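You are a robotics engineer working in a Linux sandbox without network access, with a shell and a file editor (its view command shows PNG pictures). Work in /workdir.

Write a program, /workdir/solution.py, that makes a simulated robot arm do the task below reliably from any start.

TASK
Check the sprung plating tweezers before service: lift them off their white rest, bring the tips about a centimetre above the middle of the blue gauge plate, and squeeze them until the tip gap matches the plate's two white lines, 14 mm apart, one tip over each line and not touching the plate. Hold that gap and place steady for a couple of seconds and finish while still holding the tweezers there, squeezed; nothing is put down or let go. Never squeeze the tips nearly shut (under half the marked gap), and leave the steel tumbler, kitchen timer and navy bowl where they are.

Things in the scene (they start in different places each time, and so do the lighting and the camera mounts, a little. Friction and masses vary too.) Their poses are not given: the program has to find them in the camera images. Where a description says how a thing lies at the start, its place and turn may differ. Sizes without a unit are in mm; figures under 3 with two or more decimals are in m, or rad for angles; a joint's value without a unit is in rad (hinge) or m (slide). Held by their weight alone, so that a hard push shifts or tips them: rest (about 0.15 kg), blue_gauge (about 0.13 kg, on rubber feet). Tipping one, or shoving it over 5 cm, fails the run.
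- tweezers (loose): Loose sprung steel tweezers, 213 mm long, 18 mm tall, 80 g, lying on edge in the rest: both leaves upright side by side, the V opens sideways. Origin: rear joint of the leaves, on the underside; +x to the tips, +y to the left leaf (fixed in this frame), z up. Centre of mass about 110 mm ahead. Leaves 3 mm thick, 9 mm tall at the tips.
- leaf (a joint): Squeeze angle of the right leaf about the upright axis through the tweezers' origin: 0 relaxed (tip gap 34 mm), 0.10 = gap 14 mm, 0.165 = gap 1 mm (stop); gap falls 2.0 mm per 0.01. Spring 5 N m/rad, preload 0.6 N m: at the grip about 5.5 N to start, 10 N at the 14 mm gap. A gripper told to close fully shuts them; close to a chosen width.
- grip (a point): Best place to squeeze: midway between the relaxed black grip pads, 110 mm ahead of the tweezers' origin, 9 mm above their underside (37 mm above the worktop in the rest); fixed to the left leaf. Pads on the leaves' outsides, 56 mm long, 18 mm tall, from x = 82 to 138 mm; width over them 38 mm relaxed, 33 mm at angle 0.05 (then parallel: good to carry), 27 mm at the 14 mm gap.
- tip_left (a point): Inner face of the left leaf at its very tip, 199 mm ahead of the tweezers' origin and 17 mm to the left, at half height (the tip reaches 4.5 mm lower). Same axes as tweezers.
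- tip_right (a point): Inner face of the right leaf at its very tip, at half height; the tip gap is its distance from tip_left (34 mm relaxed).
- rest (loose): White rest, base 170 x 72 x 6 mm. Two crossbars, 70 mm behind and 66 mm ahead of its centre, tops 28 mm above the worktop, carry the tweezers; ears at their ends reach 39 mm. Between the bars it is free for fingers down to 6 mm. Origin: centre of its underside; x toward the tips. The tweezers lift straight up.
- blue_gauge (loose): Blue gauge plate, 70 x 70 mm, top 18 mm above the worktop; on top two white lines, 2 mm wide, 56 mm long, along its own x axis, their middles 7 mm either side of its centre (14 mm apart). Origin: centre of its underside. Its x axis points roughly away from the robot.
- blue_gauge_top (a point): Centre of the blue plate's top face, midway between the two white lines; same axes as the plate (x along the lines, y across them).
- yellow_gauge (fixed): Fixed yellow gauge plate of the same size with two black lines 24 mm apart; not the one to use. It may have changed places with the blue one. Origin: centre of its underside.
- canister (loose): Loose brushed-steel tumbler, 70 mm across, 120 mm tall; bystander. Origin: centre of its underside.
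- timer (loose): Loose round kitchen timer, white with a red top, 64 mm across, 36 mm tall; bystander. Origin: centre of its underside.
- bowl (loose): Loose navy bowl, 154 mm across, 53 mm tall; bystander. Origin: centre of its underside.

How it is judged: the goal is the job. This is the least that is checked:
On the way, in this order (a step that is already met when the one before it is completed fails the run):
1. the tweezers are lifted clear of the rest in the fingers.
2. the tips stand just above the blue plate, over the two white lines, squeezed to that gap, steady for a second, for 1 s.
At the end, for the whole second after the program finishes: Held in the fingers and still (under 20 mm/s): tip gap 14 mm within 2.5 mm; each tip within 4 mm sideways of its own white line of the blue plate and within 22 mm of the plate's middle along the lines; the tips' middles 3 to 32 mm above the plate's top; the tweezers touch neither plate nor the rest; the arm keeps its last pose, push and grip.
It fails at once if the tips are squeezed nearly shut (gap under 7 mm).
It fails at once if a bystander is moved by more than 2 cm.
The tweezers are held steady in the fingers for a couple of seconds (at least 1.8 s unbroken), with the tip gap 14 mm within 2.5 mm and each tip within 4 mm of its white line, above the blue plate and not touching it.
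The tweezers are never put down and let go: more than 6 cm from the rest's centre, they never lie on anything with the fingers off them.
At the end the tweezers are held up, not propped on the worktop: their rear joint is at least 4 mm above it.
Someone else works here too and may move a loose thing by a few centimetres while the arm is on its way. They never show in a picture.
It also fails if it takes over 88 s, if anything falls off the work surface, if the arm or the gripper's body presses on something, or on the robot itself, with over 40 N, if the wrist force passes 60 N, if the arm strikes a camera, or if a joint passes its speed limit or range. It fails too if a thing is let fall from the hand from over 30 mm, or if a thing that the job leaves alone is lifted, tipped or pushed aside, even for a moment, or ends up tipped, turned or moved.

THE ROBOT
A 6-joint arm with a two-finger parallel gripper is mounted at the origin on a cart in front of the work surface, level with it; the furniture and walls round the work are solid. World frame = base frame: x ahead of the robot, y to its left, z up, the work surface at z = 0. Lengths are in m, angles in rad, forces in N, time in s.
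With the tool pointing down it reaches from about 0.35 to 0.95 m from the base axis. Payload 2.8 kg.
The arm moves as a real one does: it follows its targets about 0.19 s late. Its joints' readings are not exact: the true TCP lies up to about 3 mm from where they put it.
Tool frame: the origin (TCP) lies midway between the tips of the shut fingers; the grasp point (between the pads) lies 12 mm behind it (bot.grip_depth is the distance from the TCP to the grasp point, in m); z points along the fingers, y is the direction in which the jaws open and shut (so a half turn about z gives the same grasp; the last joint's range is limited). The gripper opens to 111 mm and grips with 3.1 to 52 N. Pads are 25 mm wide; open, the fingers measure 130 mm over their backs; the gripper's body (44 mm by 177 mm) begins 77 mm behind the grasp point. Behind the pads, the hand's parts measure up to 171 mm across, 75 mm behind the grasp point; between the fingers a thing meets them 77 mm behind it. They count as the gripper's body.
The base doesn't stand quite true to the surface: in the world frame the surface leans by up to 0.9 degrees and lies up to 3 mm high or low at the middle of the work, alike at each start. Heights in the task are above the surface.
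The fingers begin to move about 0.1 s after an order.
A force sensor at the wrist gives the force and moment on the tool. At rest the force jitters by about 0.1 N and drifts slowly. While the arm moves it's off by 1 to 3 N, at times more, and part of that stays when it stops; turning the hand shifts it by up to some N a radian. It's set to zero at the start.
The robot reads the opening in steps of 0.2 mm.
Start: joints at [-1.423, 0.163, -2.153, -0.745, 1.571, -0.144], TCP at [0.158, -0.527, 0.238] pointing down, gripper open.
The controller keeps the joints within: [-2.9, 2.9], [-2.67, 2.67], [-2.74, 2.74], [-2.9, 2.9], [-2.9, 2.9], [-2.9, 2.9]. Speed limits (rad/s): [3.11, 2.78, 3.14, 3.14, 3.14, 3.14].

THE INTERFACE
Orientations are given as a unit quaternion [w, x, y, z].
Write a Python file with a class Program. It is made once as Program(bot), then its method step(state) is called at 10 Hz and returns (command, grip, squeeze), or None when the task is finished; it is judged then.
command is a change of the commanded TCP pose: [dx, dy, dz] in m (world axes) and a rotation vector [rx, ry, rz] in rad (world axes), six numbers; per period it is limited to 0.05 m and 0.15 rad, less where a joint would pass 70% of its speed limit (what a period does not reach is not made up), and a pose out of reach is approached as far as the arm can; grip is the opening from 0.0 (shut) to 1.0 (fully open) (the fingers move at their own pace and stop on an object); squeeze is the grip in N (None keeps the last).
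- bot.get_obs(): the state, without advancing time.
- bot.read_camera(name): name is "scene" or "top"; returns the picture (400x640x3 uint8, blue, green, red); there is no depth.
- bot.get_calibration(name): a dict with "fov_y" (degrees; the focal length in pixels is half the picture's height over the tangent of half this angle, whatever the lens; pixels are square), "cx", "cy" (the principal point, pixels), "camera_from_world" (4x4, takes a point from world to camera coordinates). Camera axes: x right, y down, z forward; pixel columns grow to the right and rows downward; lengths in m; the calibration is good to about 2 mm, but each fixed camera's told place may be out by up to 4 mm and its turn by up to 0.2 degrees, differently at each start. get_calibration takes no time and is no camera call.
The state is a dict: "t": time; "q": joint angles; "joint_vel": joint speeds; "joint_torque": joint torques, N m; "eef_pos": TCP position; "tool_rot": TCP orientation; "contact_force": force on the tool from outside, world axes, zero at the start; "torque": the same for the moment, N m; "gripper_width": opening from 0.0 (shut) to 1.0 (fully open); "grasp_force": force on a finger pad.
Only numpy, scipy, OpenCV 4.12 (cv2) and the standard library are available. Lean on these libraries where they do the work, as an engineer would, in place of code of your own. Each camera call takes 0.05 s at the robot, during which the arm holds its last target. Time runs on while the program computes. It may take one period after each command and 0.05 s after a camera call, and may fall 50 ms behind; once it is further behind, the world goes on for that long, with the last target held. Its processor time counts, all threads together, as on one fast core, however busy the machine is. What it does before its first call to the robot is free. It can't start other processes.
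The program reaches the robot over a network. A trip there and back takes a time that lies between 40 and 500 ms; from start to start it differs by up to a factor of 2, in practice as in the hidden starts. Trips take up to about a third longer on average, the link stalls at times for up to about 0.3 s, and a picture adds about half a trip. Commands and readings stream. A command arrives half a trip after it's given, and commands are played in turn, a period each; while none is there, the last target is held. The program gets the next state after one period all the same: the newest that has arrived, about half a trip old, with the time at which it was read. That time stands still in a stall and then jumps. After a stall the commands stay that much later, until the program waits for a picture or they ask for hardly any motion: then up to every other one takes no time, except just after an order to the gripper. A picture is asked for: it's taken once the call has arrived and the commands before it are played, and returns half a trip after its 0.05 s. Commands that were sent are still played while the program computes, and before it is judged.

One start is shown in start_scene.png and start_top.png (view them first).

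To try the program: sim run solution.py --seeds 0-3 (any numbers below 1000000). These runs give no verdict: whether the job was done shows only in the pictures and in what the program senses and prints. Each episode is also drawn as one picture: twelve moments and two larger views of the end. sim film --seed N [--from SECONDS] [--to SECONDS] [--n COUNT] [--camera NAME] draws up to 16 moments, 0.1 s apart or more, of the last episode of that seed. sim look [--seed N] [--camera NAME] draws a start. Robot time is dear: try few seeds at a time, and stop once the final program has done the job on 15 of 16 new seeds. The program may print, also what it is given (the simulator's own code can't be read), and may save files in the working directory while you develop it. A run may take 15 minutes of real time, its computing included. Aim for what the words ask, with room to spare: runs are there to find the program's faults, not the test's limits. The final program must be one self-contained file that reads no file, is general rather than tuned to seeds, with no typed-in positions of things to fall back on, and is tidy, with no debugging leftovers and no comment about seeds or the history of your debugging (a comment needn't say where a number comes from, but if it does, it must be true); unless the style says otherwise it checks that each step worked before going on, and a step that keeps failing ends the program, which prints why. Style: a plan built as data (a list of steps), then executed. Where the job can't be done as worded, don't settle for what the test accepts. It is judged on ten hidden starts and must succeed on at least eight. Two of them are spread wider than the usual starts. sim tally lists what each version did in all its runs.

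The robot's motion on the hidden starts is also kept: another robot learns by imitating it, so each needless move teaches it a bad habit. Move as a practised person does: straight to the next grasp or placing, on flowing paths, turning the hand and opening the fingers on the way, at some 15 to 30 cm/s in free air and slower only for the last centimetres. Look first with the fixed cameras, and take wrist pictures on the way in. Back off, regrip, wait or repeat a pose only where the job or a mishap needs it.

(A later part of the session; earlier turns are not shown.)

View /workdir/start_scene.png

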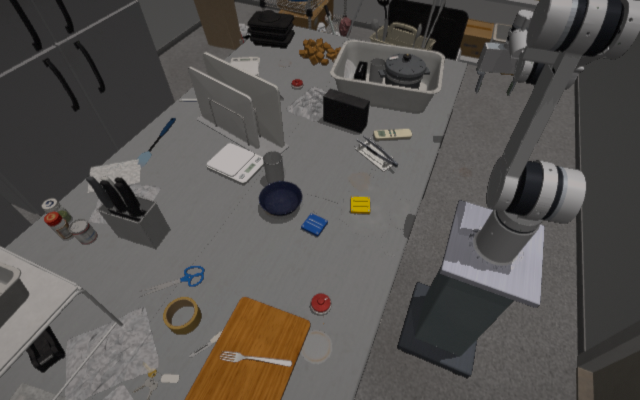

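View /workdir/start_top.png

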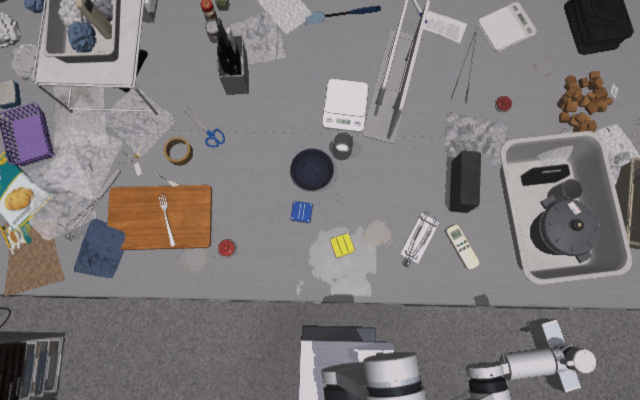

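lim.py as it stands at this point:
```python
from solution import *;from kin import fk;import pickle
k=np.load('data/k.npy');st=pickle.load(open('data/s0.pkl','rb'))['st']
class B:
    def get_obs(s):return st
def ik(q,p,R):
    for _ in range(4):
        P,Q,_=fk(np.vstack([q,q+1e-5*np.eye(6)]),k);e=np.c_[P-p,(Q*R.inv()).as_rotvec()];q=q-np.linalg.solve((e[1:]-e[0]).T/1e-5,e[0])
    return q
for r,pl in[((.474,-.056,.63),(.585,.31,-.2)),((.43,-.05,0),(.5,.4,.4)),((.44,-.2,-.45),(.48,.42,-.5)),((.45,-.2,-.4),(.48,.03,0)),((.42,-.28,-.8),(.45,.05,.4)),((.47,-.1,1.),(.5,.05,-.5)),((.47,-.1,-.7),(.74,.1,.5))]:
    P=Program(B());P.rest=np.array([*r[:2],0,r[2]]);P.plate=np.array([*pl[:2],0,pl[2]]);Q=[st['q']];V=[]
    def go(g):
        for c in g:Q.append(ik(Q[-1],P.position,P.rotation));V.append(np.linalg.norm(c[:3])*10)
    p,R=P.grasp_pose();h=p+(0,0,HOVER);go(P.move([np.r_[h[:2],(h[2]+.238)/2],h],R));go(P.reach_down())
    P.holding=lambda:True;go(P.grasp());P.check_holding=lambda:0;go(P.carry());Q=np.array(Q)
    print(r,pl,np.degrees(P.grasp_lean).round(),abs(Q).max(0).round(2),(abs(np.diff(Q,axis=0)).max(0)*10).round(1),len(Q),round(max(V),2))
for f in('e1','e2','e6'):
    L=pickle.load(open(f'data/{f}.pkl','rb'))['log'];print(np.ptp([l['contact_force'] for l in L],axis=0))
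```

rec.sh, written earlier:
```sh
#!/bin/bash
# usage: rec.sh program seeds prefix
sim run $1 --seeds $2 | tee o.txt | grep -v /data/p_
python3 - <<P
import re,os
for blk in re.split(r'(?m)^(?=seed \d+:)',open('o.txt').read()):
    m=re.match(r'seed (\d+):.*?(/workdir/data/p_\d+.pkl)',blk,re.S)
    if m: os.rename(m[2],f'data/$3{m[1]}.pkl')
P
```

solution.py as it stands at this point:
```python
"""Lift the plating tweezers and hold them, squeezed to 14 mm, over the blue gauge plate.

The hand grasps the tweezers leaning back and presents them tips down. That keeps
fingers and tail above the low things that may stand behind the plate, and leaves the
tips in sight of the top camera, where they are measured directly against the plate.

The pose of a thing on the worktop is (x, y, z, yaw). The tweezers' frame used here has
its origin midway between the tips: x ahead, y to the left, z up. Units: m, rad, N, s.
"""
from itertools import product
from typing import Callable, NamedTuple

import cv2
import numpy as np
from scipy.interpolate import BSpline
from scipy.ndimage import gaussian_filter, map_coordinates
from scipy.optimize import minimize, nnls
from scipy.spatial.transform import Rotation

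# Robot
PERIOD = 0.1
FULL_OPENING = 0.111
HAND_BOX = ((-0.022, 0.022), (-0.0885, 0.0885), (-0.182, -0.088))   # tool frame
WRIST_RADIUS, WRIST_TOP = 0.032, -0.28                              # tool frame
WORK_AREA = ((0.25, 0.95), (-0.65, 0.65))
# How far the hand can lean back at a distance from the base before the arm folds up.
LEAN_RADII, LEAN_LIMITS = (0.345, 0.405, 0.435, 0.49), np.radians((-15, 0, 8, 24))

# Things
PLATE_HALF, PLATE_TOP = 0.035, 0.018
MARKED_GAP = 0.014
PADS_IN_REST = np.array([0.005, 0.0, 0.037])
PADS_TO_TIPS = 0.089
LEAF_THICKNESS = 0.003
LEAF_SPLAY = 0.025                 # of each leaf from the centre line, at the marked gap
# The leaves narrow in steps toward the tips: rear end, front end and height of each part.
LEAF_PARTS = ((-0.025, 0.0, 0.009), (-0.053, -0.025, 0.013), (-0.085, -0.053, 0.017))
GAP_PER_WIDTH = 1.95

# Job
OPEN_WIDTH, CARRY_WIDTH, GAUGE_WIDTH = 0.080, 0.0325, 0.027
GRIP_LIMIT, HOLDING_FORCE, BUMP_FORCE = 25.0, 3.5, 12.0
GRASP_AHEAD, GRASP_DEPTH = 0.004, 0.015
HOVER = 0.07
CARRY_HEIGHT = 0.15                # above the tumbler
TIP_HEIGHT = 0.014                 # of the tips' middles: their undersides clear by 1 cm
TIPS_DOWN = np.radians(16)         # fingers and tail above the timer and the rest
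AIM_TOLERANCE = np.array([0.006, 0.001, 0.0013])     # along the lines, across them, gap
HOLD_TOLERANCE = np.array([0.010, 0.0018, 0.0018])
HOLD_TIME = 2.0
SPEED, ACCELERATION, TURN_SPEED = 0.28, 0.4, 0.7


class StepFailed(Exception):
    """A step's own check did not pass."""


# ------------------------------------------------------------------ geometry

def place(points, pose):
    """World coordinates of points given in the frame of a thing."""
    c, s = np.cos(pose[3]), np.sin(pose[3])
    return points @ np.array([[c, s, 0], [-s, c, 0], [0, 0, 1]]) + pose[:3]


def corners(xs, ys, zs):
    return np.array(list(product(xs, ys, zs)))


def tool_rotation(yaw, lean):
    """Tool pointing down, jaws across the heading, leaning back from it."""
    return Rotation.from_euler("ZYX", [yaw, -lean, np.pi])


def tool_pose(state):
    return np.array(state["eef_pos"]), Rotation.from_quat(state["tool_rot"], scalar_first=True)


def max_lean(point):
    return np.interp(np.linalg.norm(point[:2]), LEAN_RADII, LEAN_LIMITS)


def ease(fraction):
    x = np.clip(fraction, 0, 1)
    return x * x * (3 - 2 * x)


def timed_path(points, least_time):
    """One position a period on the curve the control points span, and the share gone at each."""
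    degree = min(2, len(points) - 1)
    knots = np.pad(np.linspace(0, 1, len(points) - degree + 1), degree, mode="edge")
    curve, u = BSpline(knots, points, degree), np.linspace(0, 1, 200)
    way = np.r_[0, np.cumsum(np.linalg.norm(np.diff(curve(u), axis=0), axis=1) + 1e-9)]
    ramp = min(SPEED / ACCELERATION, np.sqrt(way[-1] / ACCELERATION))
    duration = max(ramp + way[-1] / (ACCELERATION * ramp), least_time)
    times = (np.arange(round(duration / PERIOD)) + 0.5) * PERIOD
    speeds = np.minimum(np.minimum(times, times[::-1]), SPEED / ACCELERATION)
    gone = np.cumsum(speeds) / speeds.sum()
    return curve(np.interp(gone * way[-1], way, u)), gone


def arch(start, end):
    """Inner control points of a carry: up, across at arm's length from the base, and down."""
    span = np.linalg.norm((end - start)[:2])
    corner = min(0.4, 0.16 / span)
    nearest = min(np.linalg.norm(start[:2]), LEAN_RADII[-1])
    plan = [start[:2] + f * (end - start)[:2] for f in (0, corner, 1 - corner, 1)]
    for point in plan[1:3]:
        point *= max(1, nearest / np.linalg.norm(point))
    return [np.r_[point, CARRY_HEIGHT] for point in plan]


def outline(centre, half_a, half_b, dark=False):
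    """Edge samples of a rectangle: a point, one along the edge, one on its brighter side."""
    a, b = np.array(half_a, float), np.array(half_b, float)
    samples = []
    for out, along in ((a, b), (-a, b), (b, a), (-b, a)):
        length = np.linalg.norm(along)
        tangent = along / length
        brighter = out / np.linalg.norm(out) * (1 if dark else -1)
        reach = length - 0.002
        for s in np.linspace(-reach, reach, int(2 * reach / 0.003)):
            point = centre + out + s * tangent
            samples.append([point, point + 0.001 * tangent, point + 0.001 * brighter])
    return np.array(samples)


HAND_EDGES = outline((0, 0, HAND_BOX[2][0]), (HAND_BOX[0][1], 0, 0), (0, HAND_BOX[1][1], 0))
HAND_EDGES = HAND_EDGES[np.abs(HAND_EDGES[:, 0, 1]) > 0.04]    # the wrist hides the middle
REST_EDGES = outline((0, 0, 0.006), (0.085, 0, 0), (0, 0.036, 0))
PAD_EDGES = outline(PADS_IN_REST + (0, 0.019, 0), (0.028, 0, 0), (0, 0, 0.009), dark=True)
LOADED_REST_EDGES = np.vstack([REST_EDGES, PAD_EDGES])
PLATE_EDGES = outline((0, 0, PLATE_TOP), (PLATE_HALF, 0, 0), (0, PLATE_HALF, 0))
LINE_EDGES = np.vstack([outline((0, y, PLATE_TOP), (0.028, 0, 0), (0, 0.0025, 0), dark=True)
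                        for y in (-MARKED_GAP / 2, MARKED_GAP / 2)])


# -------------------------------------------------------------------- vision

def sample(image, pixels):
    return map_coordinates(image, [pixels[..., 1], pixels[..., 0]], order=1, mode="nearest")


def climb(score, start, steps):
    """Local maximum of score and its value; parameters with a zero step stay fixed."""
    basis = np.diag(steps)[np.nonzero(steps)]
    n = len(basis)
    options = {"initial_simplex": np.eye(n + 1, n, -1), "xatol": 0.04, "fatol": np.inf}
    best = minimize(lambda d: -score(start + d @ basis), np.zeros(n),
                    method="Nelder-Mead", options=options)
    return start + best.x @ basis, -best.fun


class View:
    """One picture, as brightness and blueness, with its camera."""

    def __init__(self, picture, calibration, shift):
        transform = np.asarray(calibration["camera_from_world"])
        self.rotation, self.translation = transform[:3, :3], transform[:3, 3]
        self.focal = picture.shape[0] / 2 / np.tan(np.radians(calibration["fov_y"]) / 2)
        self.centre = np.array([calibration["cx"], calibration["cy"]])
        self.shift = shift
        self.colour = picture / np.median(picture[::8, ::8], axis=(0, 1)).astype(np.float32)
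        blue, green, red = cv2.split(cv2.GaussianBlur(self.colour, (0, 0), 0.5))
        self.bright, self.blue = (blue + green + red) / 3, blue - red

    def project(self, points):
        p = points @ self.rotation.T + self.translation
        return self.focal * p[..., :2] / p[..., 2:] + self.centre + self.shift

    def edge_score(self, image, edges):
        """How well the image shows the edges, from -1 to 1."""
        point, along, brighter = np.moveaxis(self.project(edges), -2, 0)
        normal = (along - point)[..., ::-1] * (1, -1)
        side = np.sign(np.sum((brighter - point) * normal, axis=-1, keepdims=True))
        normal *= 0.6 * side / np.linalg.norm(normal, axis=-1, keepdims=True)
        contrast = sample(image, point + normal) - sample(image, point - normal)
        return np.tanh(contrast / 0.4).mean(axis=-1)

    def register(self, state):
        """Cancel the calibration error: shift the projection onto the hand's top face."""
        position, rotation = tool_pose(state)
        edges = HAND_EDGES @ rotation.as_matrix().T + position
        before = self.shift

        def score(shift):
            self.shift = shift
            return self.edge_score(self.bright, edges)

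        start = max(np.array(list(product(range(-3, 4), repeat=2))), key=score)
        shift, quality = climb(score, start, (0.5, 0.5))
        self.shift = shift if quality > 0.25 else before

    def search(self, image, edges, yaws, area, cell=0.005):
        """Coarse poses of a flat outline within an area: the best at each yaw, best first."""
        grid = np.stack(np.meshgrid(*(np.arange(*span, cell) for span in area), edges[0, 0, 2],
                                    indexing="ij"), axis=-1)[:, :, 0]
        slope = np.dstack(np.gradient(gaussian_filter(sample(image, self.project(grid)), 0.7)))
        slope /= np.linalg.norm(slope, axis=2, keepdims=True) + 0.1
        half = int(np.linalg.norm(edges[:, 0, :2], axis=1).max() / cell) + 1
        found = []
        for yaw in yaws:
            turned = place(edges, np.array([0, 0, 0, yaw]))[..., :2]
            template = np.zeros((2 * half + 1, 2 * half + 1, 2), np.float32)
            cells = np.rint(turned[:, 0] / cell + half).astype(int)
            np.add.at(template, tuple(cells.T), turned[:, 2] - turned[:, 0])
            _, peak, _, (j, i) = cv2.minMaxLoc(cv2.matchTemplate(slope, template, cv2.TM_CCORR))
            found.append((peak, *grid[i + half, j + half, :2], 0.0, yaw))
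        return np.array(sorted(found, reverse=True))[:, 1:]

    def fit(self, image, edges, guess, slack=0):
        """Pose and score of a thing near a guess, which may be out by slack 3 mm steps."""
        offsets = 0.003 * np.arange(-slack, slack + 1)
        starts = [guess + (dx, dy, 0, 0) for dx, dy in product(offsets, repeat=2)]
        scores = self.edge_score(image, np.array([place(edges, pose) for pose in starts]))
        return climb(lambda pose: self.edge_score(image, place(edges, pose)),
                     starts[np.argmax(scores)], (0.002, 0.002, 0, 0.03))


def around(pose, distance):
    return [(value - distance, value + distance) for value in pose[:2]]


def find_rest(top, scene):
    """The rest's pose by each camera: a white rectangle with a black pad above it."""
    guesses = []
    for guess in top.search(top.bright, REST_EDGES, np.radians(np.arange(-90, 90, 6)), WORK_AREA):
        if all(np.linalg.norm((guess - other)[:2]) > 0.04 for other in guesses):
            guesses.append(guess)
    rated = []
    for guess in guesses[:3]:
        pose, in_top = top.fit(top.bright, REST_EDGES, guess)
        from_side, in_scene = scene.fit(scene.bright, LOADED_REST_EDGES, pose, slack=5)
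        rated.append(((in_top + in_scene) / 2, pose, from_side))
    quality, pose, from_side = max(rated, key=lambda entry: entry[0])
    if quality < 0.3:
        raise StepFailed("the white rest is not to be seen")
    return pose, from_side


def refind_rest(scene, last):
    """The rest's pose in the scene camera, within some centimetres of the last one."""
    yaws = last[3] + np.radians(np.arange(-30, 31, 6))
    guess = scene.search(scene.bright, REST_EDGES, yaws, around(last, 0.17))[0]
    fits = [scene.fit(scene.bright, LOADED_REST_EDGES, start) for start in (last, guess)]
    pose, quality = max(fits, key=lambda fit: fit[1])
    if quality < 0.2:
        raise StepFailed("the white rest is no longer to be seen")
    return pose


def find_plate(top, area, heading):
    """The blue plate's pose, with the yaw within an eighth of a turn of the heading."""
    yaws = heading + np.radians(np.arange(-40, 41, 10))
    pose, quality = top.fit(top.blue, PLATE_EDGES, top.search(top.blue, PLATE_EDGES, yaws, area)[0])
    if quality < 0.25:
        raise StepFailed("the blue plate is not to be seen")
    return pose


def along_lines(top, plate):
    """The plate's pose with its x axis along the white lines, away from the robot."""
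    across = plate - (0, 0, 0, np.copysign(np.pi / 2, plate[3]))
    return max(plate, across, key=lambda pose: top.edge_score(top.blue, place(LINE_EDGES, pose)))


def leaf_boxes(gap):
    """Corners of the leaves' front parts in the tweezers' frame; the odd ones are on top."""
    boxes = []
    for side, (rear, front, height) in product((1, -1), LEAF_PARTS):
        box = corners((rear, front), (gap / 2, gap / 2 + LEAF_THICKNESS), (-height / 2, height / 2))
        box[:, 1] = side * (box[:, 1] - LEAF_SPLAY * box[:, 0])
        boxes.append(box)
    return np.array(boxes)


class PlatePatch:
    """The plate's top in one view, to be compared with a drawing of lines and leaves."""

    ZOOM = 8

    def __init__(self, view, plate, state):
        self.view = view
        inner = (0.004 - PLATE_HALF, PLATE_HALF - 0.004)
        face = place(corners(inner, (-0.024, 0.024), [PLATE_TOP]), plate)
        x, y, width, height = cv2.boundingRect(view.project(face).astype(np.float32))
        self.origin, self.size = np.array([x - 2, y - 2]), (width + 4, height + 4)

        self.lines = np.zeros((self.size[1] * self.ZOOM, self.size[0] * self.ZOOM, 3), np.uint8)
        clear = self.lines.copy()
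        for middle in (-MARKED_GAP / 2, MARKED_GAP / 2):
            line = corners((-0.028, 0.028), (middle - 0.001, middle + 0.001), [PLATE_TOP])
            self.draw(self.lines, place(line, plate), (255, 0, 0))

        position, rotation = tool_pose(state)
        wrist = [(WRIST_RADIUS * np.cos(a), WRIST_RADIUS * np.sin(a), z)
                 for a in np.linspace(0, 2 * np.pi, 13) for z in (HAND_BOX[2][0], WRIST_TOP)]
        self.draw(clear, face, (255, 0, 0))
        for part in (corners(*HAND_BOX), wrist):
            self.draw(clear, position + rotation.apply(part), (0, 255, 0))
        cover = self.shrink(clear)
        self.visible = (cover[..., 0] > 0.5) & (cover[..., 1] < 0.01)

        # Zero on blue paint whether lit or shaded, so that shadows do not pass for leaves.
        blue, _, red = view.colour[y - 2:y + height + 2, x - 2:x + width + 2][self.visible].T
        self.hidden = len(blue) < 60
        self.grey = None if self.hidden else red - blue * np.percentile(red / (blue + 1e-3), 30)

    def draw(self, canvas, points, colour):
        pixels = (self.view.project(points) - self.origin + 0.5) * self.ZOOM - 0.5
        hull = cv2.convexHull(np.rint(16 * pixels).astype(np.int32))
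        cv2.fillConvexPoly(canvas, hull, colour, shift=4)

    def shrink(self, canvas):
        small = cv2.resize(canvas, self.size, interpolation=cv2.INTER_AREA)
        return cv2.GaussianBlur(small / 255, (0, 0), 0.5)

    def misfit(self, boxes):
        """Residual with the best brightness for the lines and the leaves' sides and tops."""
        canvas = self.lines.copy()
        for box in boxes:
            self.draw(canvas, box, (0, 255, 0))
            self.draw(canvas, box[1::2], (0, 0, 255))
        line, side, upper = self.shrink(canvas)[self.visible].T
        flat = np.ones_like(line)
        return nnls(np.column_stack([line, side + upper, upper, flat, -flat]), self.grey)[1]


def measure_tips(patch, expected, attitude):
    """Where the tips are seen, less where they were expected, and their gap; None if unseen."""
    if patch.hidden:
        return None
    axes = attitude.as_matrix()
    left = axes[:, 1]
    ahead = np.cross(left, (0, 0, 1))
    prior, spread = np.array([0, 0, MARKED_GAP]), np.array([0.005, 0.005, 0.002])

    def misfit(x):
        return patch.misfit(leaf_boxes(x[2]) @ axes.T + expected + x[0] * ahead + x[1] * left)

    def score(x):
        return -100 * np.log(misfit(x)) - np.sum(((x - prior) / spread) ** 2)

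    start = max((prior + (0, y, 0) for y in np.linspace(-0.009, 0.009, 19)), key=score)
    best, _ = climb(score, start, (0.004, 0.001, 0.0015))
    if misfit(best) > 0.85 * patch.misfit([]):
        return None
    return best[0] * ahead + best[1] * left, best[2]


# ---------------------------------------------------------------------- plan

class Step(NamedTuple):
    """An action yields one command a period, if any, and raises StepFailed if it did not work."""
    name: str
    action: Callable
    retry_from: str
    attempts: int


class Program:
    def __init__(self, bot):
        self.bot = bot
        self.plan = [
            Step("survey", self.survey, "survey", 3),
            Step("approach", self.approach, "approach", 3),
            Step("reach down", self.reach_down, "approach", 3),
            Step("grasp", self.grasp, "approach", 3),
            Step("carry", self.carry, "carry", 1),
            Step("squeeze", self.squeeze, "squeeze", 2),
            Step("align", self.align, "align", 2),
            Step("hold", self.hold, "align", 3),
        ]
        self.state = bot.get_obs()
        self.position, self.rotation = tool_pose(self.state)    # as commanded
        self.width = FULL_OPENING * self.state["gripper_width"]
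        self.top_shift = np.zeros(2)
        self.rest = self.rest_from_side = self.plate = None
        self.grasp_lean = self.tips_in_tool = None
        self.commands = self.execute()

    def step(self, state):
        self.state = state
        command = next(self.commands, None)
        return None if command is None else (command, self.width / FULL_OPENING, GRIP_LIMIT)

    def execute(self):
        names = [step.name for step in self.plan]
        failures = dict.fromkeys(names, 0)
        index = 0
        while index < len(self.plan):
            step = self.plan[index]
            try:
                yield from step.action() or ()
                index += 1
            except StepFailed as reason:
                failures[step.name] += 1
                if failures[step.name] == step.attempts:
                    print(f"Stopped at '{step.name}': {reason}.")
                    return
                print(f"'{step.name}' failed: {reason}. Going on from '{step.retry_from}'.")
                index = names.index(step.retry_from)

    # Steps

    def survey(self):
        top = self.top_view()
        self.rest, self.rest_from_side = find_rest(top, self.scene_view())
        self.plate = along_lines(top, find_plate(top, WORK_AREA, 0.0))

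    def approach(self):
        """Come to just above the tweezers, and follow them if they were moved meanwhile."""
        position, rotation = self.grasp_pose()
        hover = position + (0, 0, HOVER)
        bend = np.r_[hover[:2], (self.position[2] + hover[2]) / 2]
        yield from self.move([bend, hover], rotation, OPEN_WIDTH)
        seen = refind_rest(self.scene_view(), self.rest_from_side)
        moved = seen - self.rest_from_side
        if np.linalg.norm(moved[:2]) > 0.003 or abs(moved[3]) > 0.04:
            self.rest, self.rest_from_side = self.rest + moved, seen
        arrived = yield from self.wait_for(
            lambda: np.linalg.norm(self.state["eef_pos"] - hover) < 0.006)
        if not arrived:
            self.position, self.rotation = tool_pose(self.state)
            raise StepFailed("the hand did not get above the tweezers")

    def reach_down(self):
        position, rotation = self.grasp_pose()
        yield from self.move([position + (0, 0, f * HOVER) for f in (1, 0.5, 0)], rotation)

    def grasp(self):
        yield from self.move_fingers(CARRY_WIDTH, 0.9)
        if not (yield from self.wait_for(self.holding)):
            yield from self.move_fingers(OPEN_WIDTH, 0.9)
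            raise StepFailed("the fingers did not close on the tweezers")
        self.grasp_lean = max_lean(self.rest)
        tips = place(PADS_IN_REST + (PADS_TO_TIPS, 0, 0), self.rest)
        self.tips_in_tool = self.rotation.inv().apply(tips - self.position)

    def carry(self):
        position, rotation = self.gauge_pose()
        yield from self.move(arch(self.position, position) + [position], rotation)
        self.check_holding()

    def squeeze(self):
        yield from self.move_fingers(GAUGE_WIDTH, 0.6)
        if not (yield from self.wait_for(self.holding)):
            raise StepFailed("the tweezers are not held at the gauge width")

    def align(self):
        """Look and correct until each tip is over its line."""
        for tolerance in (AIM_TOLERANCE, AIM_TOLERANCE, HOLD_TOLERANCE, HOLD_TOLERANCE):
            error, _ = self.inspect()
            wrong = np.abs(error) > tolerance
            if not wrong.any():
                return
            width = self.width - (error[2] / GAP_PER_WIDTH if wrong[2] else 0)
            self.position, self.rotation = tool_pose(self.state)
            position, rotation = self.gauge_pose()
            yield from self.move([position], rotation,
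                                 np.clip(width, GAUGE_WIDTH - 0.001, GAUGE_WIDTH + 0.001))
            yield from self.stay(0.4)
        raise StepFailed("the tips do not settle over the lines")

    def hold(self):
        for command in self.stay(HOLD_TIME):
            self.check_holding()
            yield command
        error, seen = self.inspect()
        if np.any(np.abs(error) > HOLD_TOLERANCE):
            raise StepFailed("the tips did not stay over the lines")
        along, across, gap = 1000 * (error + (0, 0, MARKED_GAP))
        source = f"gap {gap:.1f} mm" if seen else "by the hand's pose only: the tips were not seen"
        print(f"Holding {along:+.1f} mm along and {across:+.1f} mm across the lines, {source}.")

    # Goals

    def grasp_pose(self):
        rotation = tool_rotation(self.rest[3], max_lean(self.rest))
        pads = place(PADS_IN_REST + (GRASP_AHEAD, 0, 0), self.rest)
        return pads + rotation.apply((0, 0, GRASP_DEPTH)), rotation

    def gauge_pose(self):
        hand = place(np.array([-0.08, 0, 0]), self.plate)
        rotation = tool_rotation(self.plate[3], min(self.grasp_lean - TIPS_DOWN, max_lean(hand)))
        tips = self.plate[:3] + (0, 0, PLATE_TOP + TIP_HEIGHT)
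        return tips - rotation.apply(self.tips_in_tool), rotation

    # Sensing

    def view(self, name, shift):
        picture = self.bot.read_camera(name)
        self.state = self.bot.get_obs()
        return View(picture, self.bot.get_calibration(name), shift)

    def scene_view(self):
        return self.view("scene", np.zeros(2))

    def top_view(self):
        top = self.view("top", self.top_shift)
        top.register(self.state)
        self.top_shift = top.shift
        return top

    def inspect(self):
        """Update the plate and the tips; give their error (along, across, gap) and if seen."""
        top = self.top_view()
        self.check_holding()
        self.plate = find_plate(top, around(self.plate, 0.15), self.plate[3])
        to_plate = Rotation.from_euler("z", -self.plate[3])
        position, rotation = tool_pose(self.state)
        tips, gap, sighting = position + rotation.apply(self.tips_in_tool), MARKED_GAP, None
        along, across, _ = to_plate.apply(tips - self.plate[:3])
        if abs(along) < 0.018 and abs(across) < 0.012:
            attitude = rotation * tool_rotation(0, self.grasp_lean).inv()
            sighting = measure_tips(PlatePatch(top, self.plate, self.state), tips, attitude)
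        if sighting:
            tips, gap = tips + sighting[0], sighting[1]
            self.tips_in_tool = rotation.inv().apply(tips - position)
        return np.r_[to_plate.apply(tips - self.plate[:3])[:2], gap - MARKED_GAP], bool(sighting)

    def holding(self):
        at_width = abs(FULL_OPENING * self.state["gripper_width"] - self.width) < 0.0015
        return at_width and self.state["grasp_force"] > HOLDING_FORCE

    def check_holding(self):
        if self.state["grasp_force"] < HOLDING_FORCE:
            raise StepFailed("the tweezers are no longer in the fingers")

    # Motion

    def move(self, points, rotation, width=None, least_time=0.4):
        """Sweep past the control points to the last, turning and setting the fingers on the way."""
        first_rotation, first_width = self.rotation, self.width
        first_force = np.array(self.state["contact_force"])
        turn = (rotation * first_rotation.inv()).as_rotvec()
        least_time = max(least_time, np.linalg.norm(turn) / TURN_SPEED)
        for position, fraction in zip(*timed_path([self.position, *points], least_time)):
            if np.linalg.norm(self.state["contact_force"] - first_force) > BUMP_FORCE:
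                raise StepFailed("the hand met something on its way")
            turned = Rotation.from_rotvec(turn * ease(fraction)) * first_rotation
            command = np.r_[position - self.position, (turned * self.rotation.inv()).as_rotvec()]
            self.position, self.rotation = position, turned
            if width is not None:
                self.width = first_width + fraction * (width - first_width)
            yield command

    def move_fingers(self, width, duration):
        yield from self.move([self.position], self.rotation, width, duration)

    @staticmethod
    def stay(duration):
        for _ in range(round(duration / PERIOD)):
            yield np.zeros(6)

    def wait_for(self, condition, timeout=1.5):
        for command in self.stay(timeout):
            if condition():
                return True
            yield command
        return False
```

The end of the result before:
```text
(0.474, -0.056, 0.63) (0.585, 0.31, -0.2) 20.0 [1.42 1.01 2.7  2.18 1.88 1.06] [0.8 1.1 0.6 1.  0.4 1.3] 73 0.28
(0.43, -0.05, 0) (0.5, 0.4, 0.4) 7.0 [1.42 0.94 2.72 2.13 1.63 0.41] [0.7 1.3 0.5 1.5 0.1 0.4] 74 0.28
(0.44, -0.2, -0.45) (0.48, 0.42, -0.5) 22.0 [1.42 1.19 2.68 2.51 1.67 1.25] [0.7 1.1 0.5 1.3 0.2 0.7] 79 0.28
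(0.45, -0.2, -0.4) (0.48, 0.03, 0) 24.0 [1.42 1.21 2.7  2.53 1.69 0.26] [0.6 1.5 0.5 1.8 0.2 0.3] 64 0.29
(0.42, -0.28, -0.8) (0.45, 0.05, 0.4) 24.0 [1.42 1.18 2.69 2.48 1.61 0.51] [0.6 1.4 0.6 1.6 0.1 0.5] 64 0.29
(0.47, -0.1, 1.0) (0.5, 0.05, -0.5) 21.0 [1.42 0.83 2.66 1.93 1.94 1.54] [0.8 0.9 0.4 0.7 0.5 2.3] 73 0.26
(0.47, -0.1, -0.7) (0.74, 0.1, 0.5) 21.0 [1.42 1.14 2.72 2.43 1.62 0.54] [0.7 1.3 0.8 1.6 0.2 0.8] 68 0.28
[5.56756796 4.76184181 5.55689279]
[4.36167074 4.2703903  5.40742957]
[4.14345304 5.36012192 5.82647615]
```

```bash
cd /workdir; python3 - <<'E'
s=open('solution.py').read()
def rep(a,b):
    global s
    assert s.count(a)==1,a
    s=s.replace(a,b)
rep("One position a period on the curve the control points span, and the share gone at each.","One position a period along the curve that the control points span.")
rep("""    gone = np.cumsum(speeds) / speeds.sum()
    return curve(np.interp(gone * way[-1], way, u)), gone""","""    return curve(np.interp(way[-1] * np.cumsum(speeds) / speeds.sum(), way, u))""")
rep("""        for position, fraction in zip(*timed_path([self.position, *points], least_time)):""","""        path = timed_path([self.position, *points], least_time)
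        for position, fraction in zip(path, ease(np.arange(1, len(path) + 1) / len(path))):""")
rep("turn * ease(fraction)","turn * fraction")
rep("""def ease(fraction):
    x = np.clip(fraction, 0, 1)
""","""def ease(x):
""")
open('solution.py','w').write(s)
E
python3 lim.py | head -7; cat solution.py rec_tail.py > rec.py; ./rec.sh rec.py 3-6 r
```

```text
(0.474, -0.056, 0.63) (0.585, 0.31, -0.2) 20.0 [1.42 1.01 2.7  2.18 1.87 1.01] [0.7 1.1 0.5 1.  0.3 1.2] 73 0.28
(0.43, -0.05, 0) (0.5, 0.4, 0.4) 7.0 [1.42 0.94 2.71 2.13 1.62 0.33] [0.7 1.3 0.5 1.5 0.1 0.5] 74 0.28
(0.44, -0.2, -0.45) (0.48, 0.42, -0.5) 22.0 [1.42 1.19 2.66 2.51 1.65 1.25] [0.7 1.2 0.6 1.1 0.2 0.7] 79 0.28
(0.45, -0.2, -0.4) (0.48, 0.03, 0) 24.0 [1.42 1.21 2.72 2.53 1.67 0.27] [0.6 1.5 0.5 1.6 0.2 0.4] 64 0.29
(0.42, -0.28, -0.8) (0.45, 0.05, 0.4) 24.0 [1.42 1.18 2.7  2.48 1.61 0.51] [0.6 1.3 0.5 1.5 0.1 0.5] 64 0.29
(0.47, -0.1, 1.0) (0.5, 0.05, -0.5) 21.0 [1.42 0.83 2.69 1.93 1.94 1.52] [0.7 1.  0.4 0.9 0.4 1.7] 73 0.26
(0.47, -0.1, -0.7) (0.74, 0.1, 0.5) 21.0 [1.42 1.14 2.71 2.43 1.62 0.54] [0.7 1.3 0.7 1.6 0.2 0.6] 68 0.28
seed 3: ran (19.02 s, 0.24 s of it while the program computed)
  peaks (forces smoothed over 0.04 s; joint_speed as a share of its limit): {'wrist_N': 1.46, 'joint_speed': 0.28}; upsets: ['blue_gauge was moved 25 mm at 9.0 s']
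  printed:
    t 11.5 [ 10.13 -15.78   0.  ] False [77.7 -0.  19.6] [ 0.4  -0.04] F 9.63 w 27.19
    t 12.9 [-1.47  1.32  0.2 ] True [75.9 -2.2 19.3] [ 0.65 -0.02] F 9.63 w 27.19
    t 14.3 [-0.92  1.05  0.57] True [76.2 -1.2 19.4] [0.09 0.21] F 9.63 w 27.19
    t 16.9 [ 0.33 -0.22 -0.35] True [76.6 -1.  19.4] [0.43 0.11] F 9.63 w 27.19
    Holding +0.3 mm along and -0.2 mm across the lines, gap 13.7 mm.
seed 4: ran (16.15 s, 0.29 s of it while the program computed)
  peaks (forces smoothed over 0.04 s; joint_speed as a share of its limit): {'wrist_N': 1.43, 'joint_speed': 0.34}
  printed:
    t 10.1 [-0.18 -1.08  0.72] True [75.4 -0.7 19.3] [-0.51  1.29] F 9.99 w 27.19
    t 11.5 [-1.96 -0.09  0.82] True [73.2 -0.3 18.9] [-0.61  1.3 ] F 9.99 w 27.19
    t 14.1 [-2.7  -0.17  0.76] True [72.9 -0.3 18.9] [-0.59  1.27] F 9.99 w 27.19
    Holding -2.7 mm along and -0.2 mm across the lines, gap 14.8 mm.
seed 5: ran (15.83 s, 0.3 s of it while the program computed)
  peaks (forces smoothed over 0.04 s; joint_speed as a share of its limit): {'wrist_N': 1.36, 'joint_speed': 0.34}
  printed:
    t 10.3 [-0.73 -3.27 -0.43] True [77.2  2.5 19.5] [-0.6   0.11] F 10.24 w 27.19
    t 11.6 [-0.6   0.35  0.15] True [76.7  1.6 19.4] [-0.42  0.18] F 10.24 w 27.19
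    t 14.0 [-0.64  0.21  0.02] True [76.8  1.7 19.4] [-0.45  0.18] F 10.24 w 27.19
    Holding -0.6 mm along and +0.2 mm across the lines, gap 14.0 mm.
seed 6: ran (17.49 s, 0.24 s of it while the program computed)
  peaks (forces smoothed over 0.04 s; joint_speed as a share of its limit): {'wrist_N': 1.42, 'joint_speed': 0.33}
  printed:
    t 11.3 [-4.72  7.37 -0.06] True [75.4 -2.1 19.2] [-0.11 -0.31] F 9.64 w 27.19
    t 12.9 [ 0.92  0.08 -0.25] True [75.9 -2.2 19.3] [-0.11 -0.32] F 9.64 w 27.19
    t 15.4 [ 1.48 -0.12 -0.37] True [76.7 -2.  19.4] [-0.13 -0.33] F 9.64 w 27.19
    Holding +1.5 mm along and -0.1 mm across the lines, gap 13.6 mm.
seed 3 drawn, picture: /workdir/pics/film_24_3.png
seed 4 drawn, picture: /workdir/pics/film_24_4.png
seed 5 drawn, picture: /workdir/pics/film_24_5.png
seed 6 drawn, picture: /workdir/pics/film_24_6.png
4 run
```

```bash
cd /workdir; cat > chk.py <<'E'
from solution import *;import pickle,sys
np.set_printoptions(suppress=True,precision=1,linewidth=200);T=[]
for f in sys.argv[1:]:
    d=pickle.load(open(f'data/{f}.pkl','rb'));pt,ps=d['pics'][-2:];pl=d['plate']
    top=View(pt['im'],d['cal']['top'],d['shift']);sc=View(ps['im'],d['cal']['scene'],np.zeros(2))
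    p2,q=sc.fit(sc.blue,np.vstack([PLATE_EDGES,LINE_EDGES[LINE_EDGES[:,0,0]>0]]),pl,5);up=[0,0,.018];sc.shift=sc.project(p2[:3]+up)-sc.project(pl[:3]+up)
    pos,R=tool_pose(ps['st']);A=(R*tool_rotation(0,d['beta']).inv()).as_matrix();tips=pos+R.apply(d['tips']);Rp=Rotation.from_euler('z',pl[3])
    P=[PlatePatch(v,pl,ps['st']) for v in(top,sc)];x=np.r_[Rp.inv().apply(tips-pl[:3]-up),.014]
    B=lambda x:leaf_boxes(x[3])@A.T+pl[:3]+up+Rp.apply(x[:3])
    if not P[1].hidden:
        s=lambda x:-sum(np.log(p.misfit(B(x))) for p in P)
        x,_=climb(s,max((x+[0,0,z,0] for z in np.linspace(-.012,.012,13)),key=s),[.003,.001,.002,.001])
        print(f,'plate q %.2f'%q,'along,across,height,gap',x*1e3,['%.2f'%(p.misfit(B(x))/p.misfit([])) for p in P])
    else:print(f,'hidden')
    for v,p in((top,pt),(sc,ps)):
        c=v.project(tips).round();im=cv2.resize(cv2.getRectSubPix(p['im'],(47,47),tuple(c)),None,fx=10,fy=10,interpolation=cv2.INTER_CUBIC)
        for b in B(x)[[0,3]]:cv2.circle(im,tuple(((v.project(b[4:].mean(0))-c+23.5)*10).astype(int)),3,(0,0,255),-1)
        T.append(im)
while len(T)%4:T.append(T[0]*0)
cv2.imwrite('z.png',np.vstack([np.hstack(T[k:k+4]) for k in range(0,len(T),4)]))
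E
python3 chk.py r3 r4 r5 r6; python3 - <<'E'
import pickle,numpy as np
L=pickle.load(open('/workdir/data/r6.pkl','rb'))['log'];np.set_printoptions(suppress=True,precision=1)
for a,b in zip(L[:-3:3],L[3::3]):print('%.1f'%b['t'],b['eef_pos']*1e3,'v %.0f'%(100*np.linalg.norm(b['eef_pos']-a['eef_pos'])/(b['t']-a['t']+1e-6)),'w %.1f F %.1f'%(b['gripper_width']*111,b['grasp_force']),b['contact_force'])
E
```

View /workdir/z.png

View /workdir/pics/film_24_6.png

```text
r3 plate q 0.65 along,across,height,gap [ 0.6  1.   6.5 13.9] ['0.60', '0.52']
r4 plate q 0.55 along,across,height,gap [-1.8 -0.3 11.2 14.7] ['0.52', '0.43']
r5 plate q 0.55 along,across,height,gap [-0.2  1.5  7.7 14.1] ['0.38', '0.50']
r6 plate q 0.60 along,across,height,gap [ 1.9  0.7  9.  13.7] ['0.37', '0.34']
1.5 [ 158.2 -526.3  237.8] v 0 w 111.0 F 0.0 [ 0.2 -0.1 -0.2]
1.8 [ 158.2 -526.4  237.9] v 0 w 110.5 F 0.0 [-0.2  0.6 -0.9]
2.1 [ 177.2 -507.8  234.6] v 9 w 108.6 F 0.0 [-1.3  1.2  0.2]
2.4 [ 220.8 -464.2  225.4] v 20 w 104.8 F 0.0 [-0.4  0.9 -2.6]
2.7 [ 274.8 -410.4  214.4] v 26 w 100.1 F 0.0 [-0.9  0.8 -0.3]
3.0 [ 333.9 -351.7  201.3] v 27 w 94.6 F 0.0 [-1.2 -0.5 -1.1]
3.3 [ 390.8 -294.3  182.8] v 28 w 89.3 F 0.0 [-0.9  0.1  0.1]
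3.6 [ 440.6 -241.1  160.1] v 28 w 85.3 F 0.0 [-0.4 -2.  -0. ]
4.5 [ 503.2 -175.5   95.6] v 12 w 80.0 F 0.0 [-0.4 -0.4 -0.2]
4.7 [ 503.5 -175.7   94.6] v 0 w 80.0 F 0.0 [-0.7 -0.3  0.2]
5.1 [ 504.3 -176.2   87.8] v 2 w 80.0 F 0.0 [-0.2 -0.4  0.7]
5.4 [ 503.6 -175.7   47.9] v 13 w 80.0 F 0.0 [ 1.5 -0.  -1.1]
5.7 [ 502.6 -175.    23.9] v 8 w 78.9 F 0.0 [0.1 0.3 0.3]
6.0 [ 503.9 -176.    25. ] v 1 w 65.4 F 0.0 [-0.5  0.1 -0.1]
6.3 [ 503.6 -175.7   24.1] v 0 w 43.6 F 0.1 [-0.5  0.   0.5]
6.6 [ 503.5 -175.7   23.9] v 0 w 32.9 F 7.4 [-0.4  0.   0.5]
6.9 [ 503.5 -175.7   23.9] v 0 w 32.7 F 7.5 [-0.3  0.1  0.3]
7.2 [ 503.6 -175.7   24.1] v 0 w 32.7 F 7.4 [-0.5 -0.  -1.4]
7.5 [ 504.5 -177.1   49.8] v 8 w 32.7 F 7.4 [ 0.9 -1.5 -1.8]
7.8 [ 504.3 -163.9  105.6] v 20 w 32.7 F 7.4 [-0.2 -1.2  0.2]
8.0 [ 502.2 -110.4  152.7] v 26 w 32.7 F 7.4 [ 0.3 -1.4  0.2]
8.3 [491.1 -24.8 149.4] v 28 w 32.7 F 7.4 [-0.6 -1.6  0.7]
8.7 [479.9  64.8 151.4] v 28 w 32.7 F 7.4 [ 0.6 -1.3 -0.6]
9.0 [465.7 147.1 149.7] v 28 w 32.7 F 7.4 [-0.5  0.  -1. ]
9.3 [455.1 226.9 149.8] v 28 w 32.7 F 7.4 [-0.4 -1.2 -2.5]
9.6 [446.7 311.8 152.3] v 28 w 32.7 F 7.4 [-1.8  0.2 -0.3]
9.9 [438.1 362.6 106.5] v 24 w 32.7 F 7.4 [-0.9  1.5 -1.3]
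10.2 [435.8 373.1  56.6] v 17 w 32.7 F 7.4 [ 0.   0.2 -0.3]
10.5 [436.3 375.9  42.7] v 5 w 31.8 F 7.8 [-0.6  0.  -0.7]
10.8 [436.4 376.7  42. ] v 0 w 28.3 F 9.2 [-0.7 -0.5 -0.8]
11.6 [436.2 376.7  41.2] v 0 w 27.2 F 9.6 [-0.9 -0.4 -0.7]
12.0 [436.3 376.8  41.2] v 0 w 27.2 F 9.6 [-0.7 -0.6 -0.9]
12.9 [443.  370.7  41.1] v 1 w 27.2 F 9.6 [-0.5 -0.3 -0.4]
13.3 [443.  370.7  41. ] v 0 w 27.2 F 9.6 [-0.6 -0.1 -0.4]
13.6 [442.7 370.5  40.6] v 0 w 27.2 F 9.6 [-0.4 -0.2 -0.7]
13.9 [442.6 370.5  40.6] v 0 w 27.2 F 9.6 [-0.4 -0.3 -0.6]
14.2 [442.6 370.6  40.6] v 0 w 27.2 F 9.6 [-0.5 -0.4 -0.4]
14.5 [442.6 370.5  40.6] v 0 w 27.2 F 9.6 [-0.5 -0.2 -0.6]
14.8 [442.7 370.5  40.6] v 0 w 27.2 F 9.6 [-0.4 -0.2 -0.5]
```

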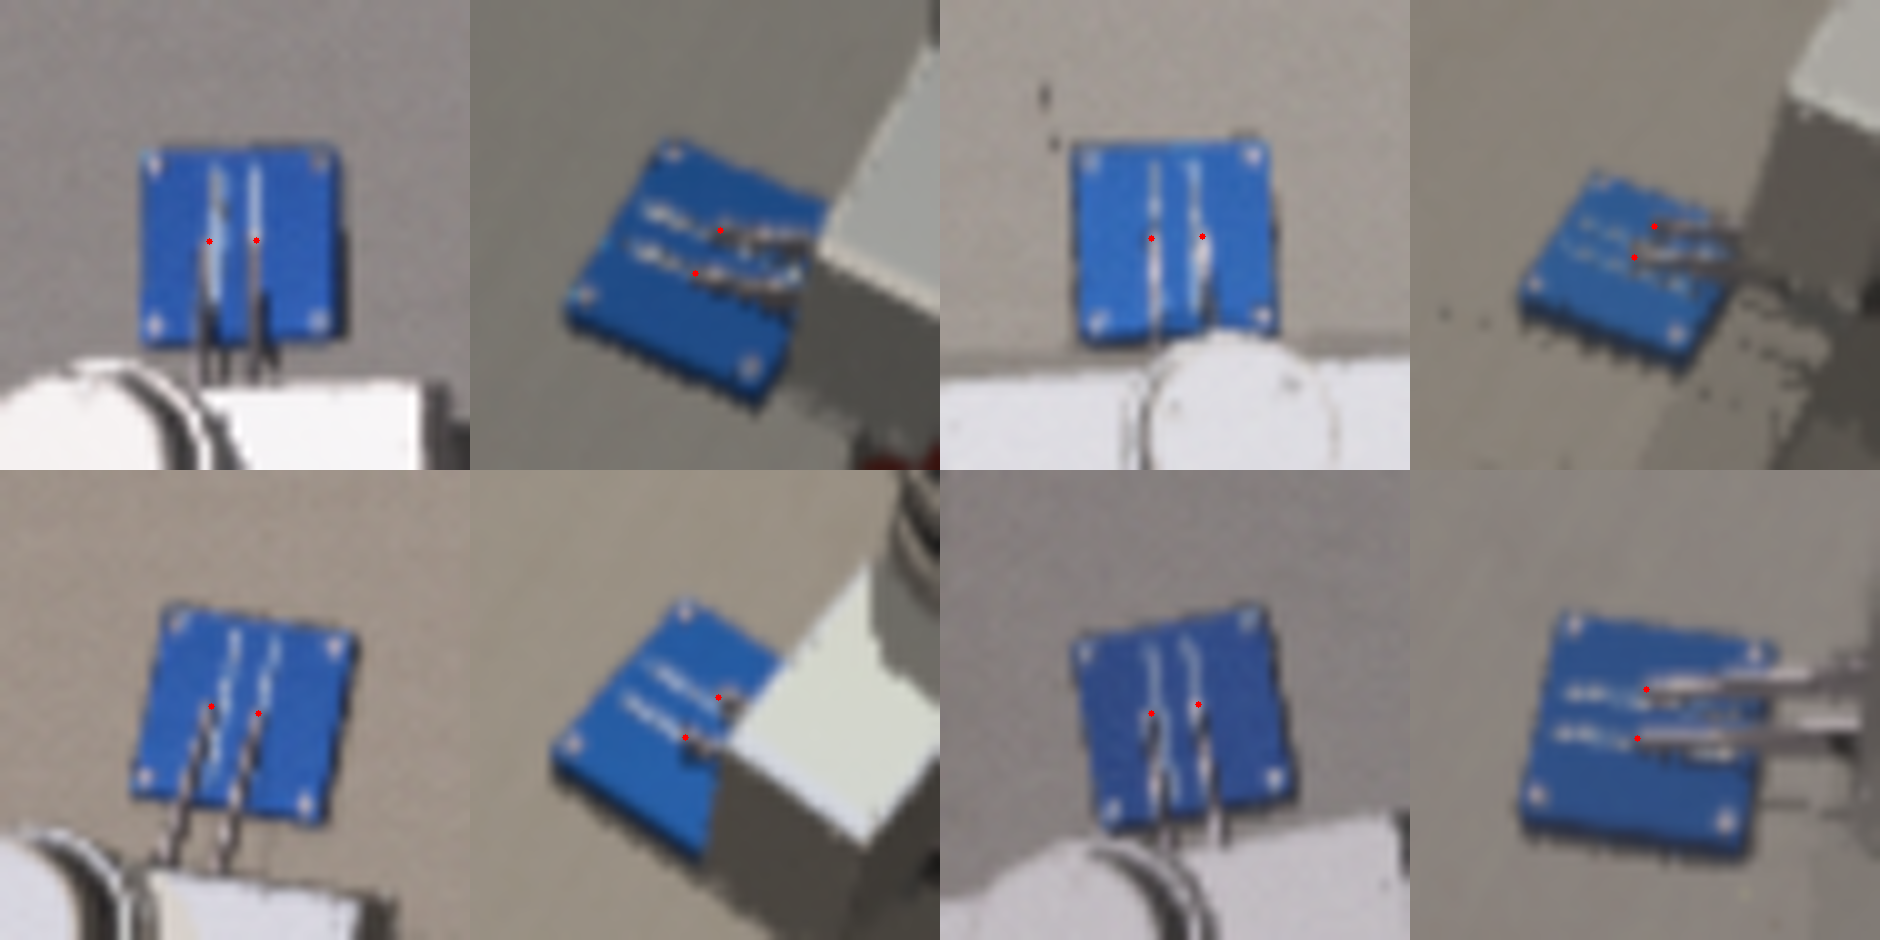

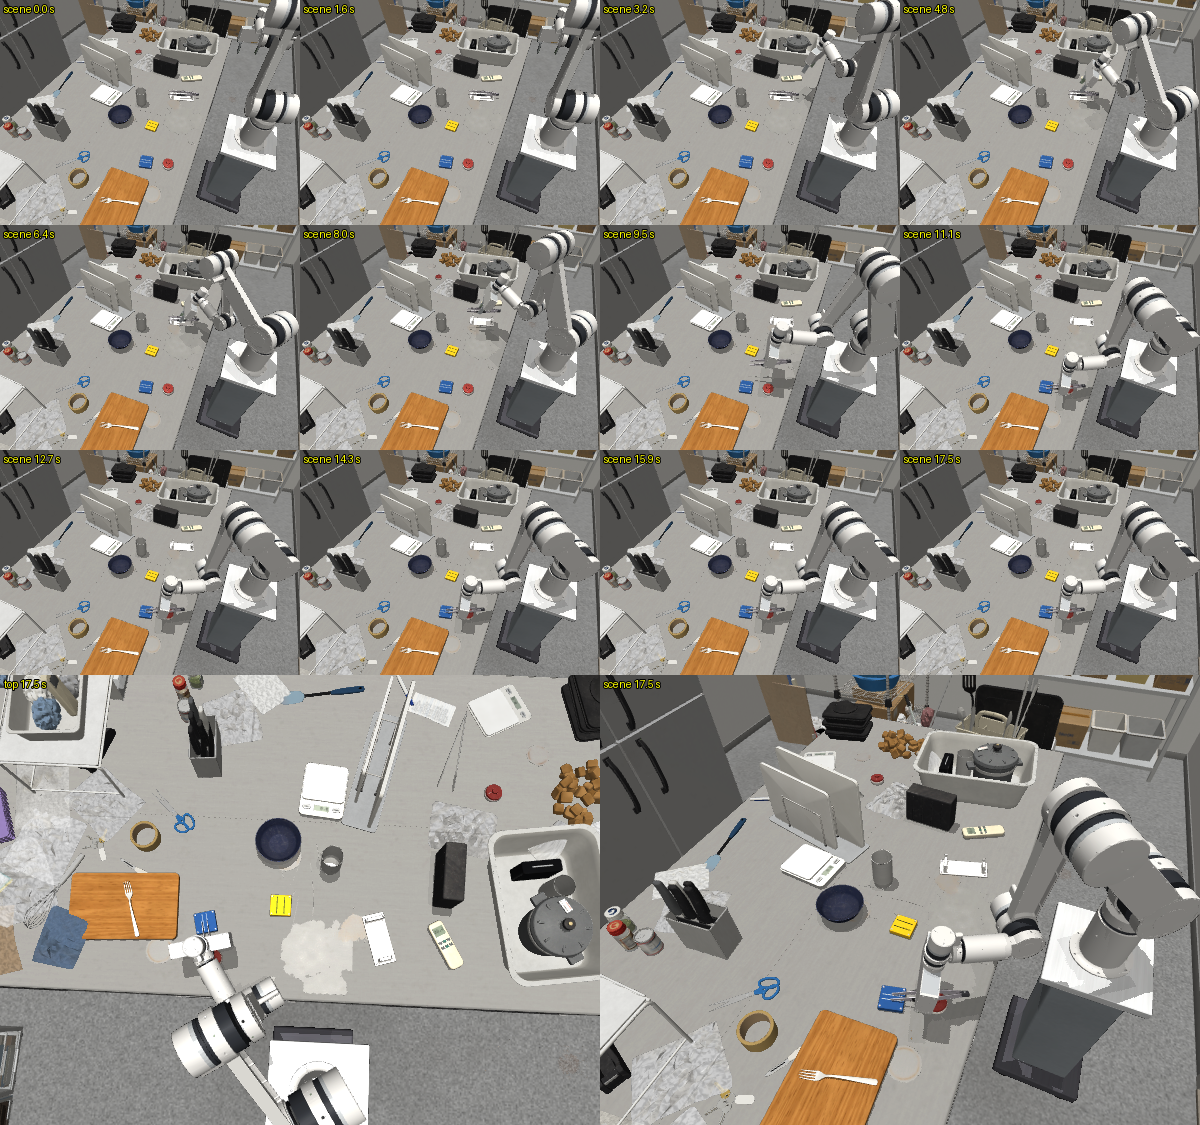

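```bash
cd /workdir; cat > t3.py <<'E'
from solution import *;import pickle
np.set_printoptions(suppress=True,precision=1,linewidth=200);Z=np.zeros(2);A=[]
def h(top,sc,a,b,z):
    rows=[]
    for v,p in((top,a),(sc,b)):
        e=-v.rotation.T@v.translation;rows.append((e[:2]-p[:2])/(e[2]-z))
    d=rows[0]-rows[1];return (b-a)[:2]@d/(d@d)
for i in range(16):
    d=pickle.load(open(f'data/s{i}.pkl','rb'));top,sc=[View(d['im'][n][0],d['cal'][n],Z-.5) for n in('top','scene')];top.register(d['st'])
    r,r2=find_rest(top,sc);p=find_plate(top,WORK_AREA,0);r3,_=sc.fit(sc.bright,REST_EDGES,r2)
    p2,q=sc.fit(sc.blue,np.vstack([PLATE_EDGES,LINE_EDGES]),p,5)
    hr,hp=h(top,sc,r,r3,.006),h(top,sc,p,p2,.018)
    sc.shift=sc.shift+sc.project(r3[:3])-sc.project(r[:3]);p3,q=sc.fit(sc.blue,np.vstack([PLATE_EDGES,LINE_EDGES]),p,5)
    A.append(np.r_[(p-r)[:2],hr,hp,hp-hr,h(top,sc,p,p3,.018),h(top,sc,r,r2,.006)-hr]*1e3);print(i,A[-1],round(q,2))
A=np.array(A);print(A.mean(0),A.std(0))
for k in(4,5):
    c=np.linalg.lstsq(A[:,:2],A[:,k],rcond=None)[0];print(c*1e3,(A[:,:2]@c-A[:,k]).std())
E
python3 t3.py
```

```text
0 [148.1 449.   -9.7  -8.9   0.8  -0.3   0.5] 0.53
1 [-52.4 171.9 -13.2 -10.2   3.1   1.8   0.1] 0.59
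2 [ 48.6 467.6 -20.9 -15.3   5.6   1.8   0.6] 0.57
3 [ 93.4 593.8   4.3   6.1   1.9   2.8  -0.5] 0.69
4 [ 85.7 244.   -5.9  -6.9  -1.   -1.4   0. ] 0.56
5 [ 86.8 588.4  -3.6  -5.5  -1.9  -2.6  -0. ] 0.71
6 [ 24.6 575.9   0.4   4.9   4.5   4.7   0.1] 0.58
7 [ 29.1 366.3 -10.2  -6.2   4.1   2.4   0.2] 0.63
8 [111.5 366.3   0.5   2.2   1.7   1.6   0.3] 0.58
9 [169.6 477.8 -11.4 -12.6  -1.2  -3.2  -0.2] 0.67
10 [150.6 317.6  -9.1  -8.8   0.3  -0.6   0.1] 0.49
11 [ 85.5 224.   -7.2  -4.2   3.    2.6   0.8] 0.48
12 [201.3 263.1  -5.9  -5.9  -0.   -0.5   0.2] 0.53
13 [ 68.5 243.3  -3.4  -3.3   0.2  -0.1  -0. ] 0.55
14 [ 76.2 308.9  -8.1  -7.6   0.6  -0.5  -0.1] 0.5
15 [ 62.1 334.4  -8.7  -4.8   4.    2.8  -0.2] 0.57
[ 86.8 374.5  -7.   -5.4   1.6   0.7   0.1] [ 60.  132.    5.8   5.6   2.2   2.1   0.3]
[-16.8   7.4] 1.9209687115616516
[-16.9   5.4] 1.8056888007056002
```

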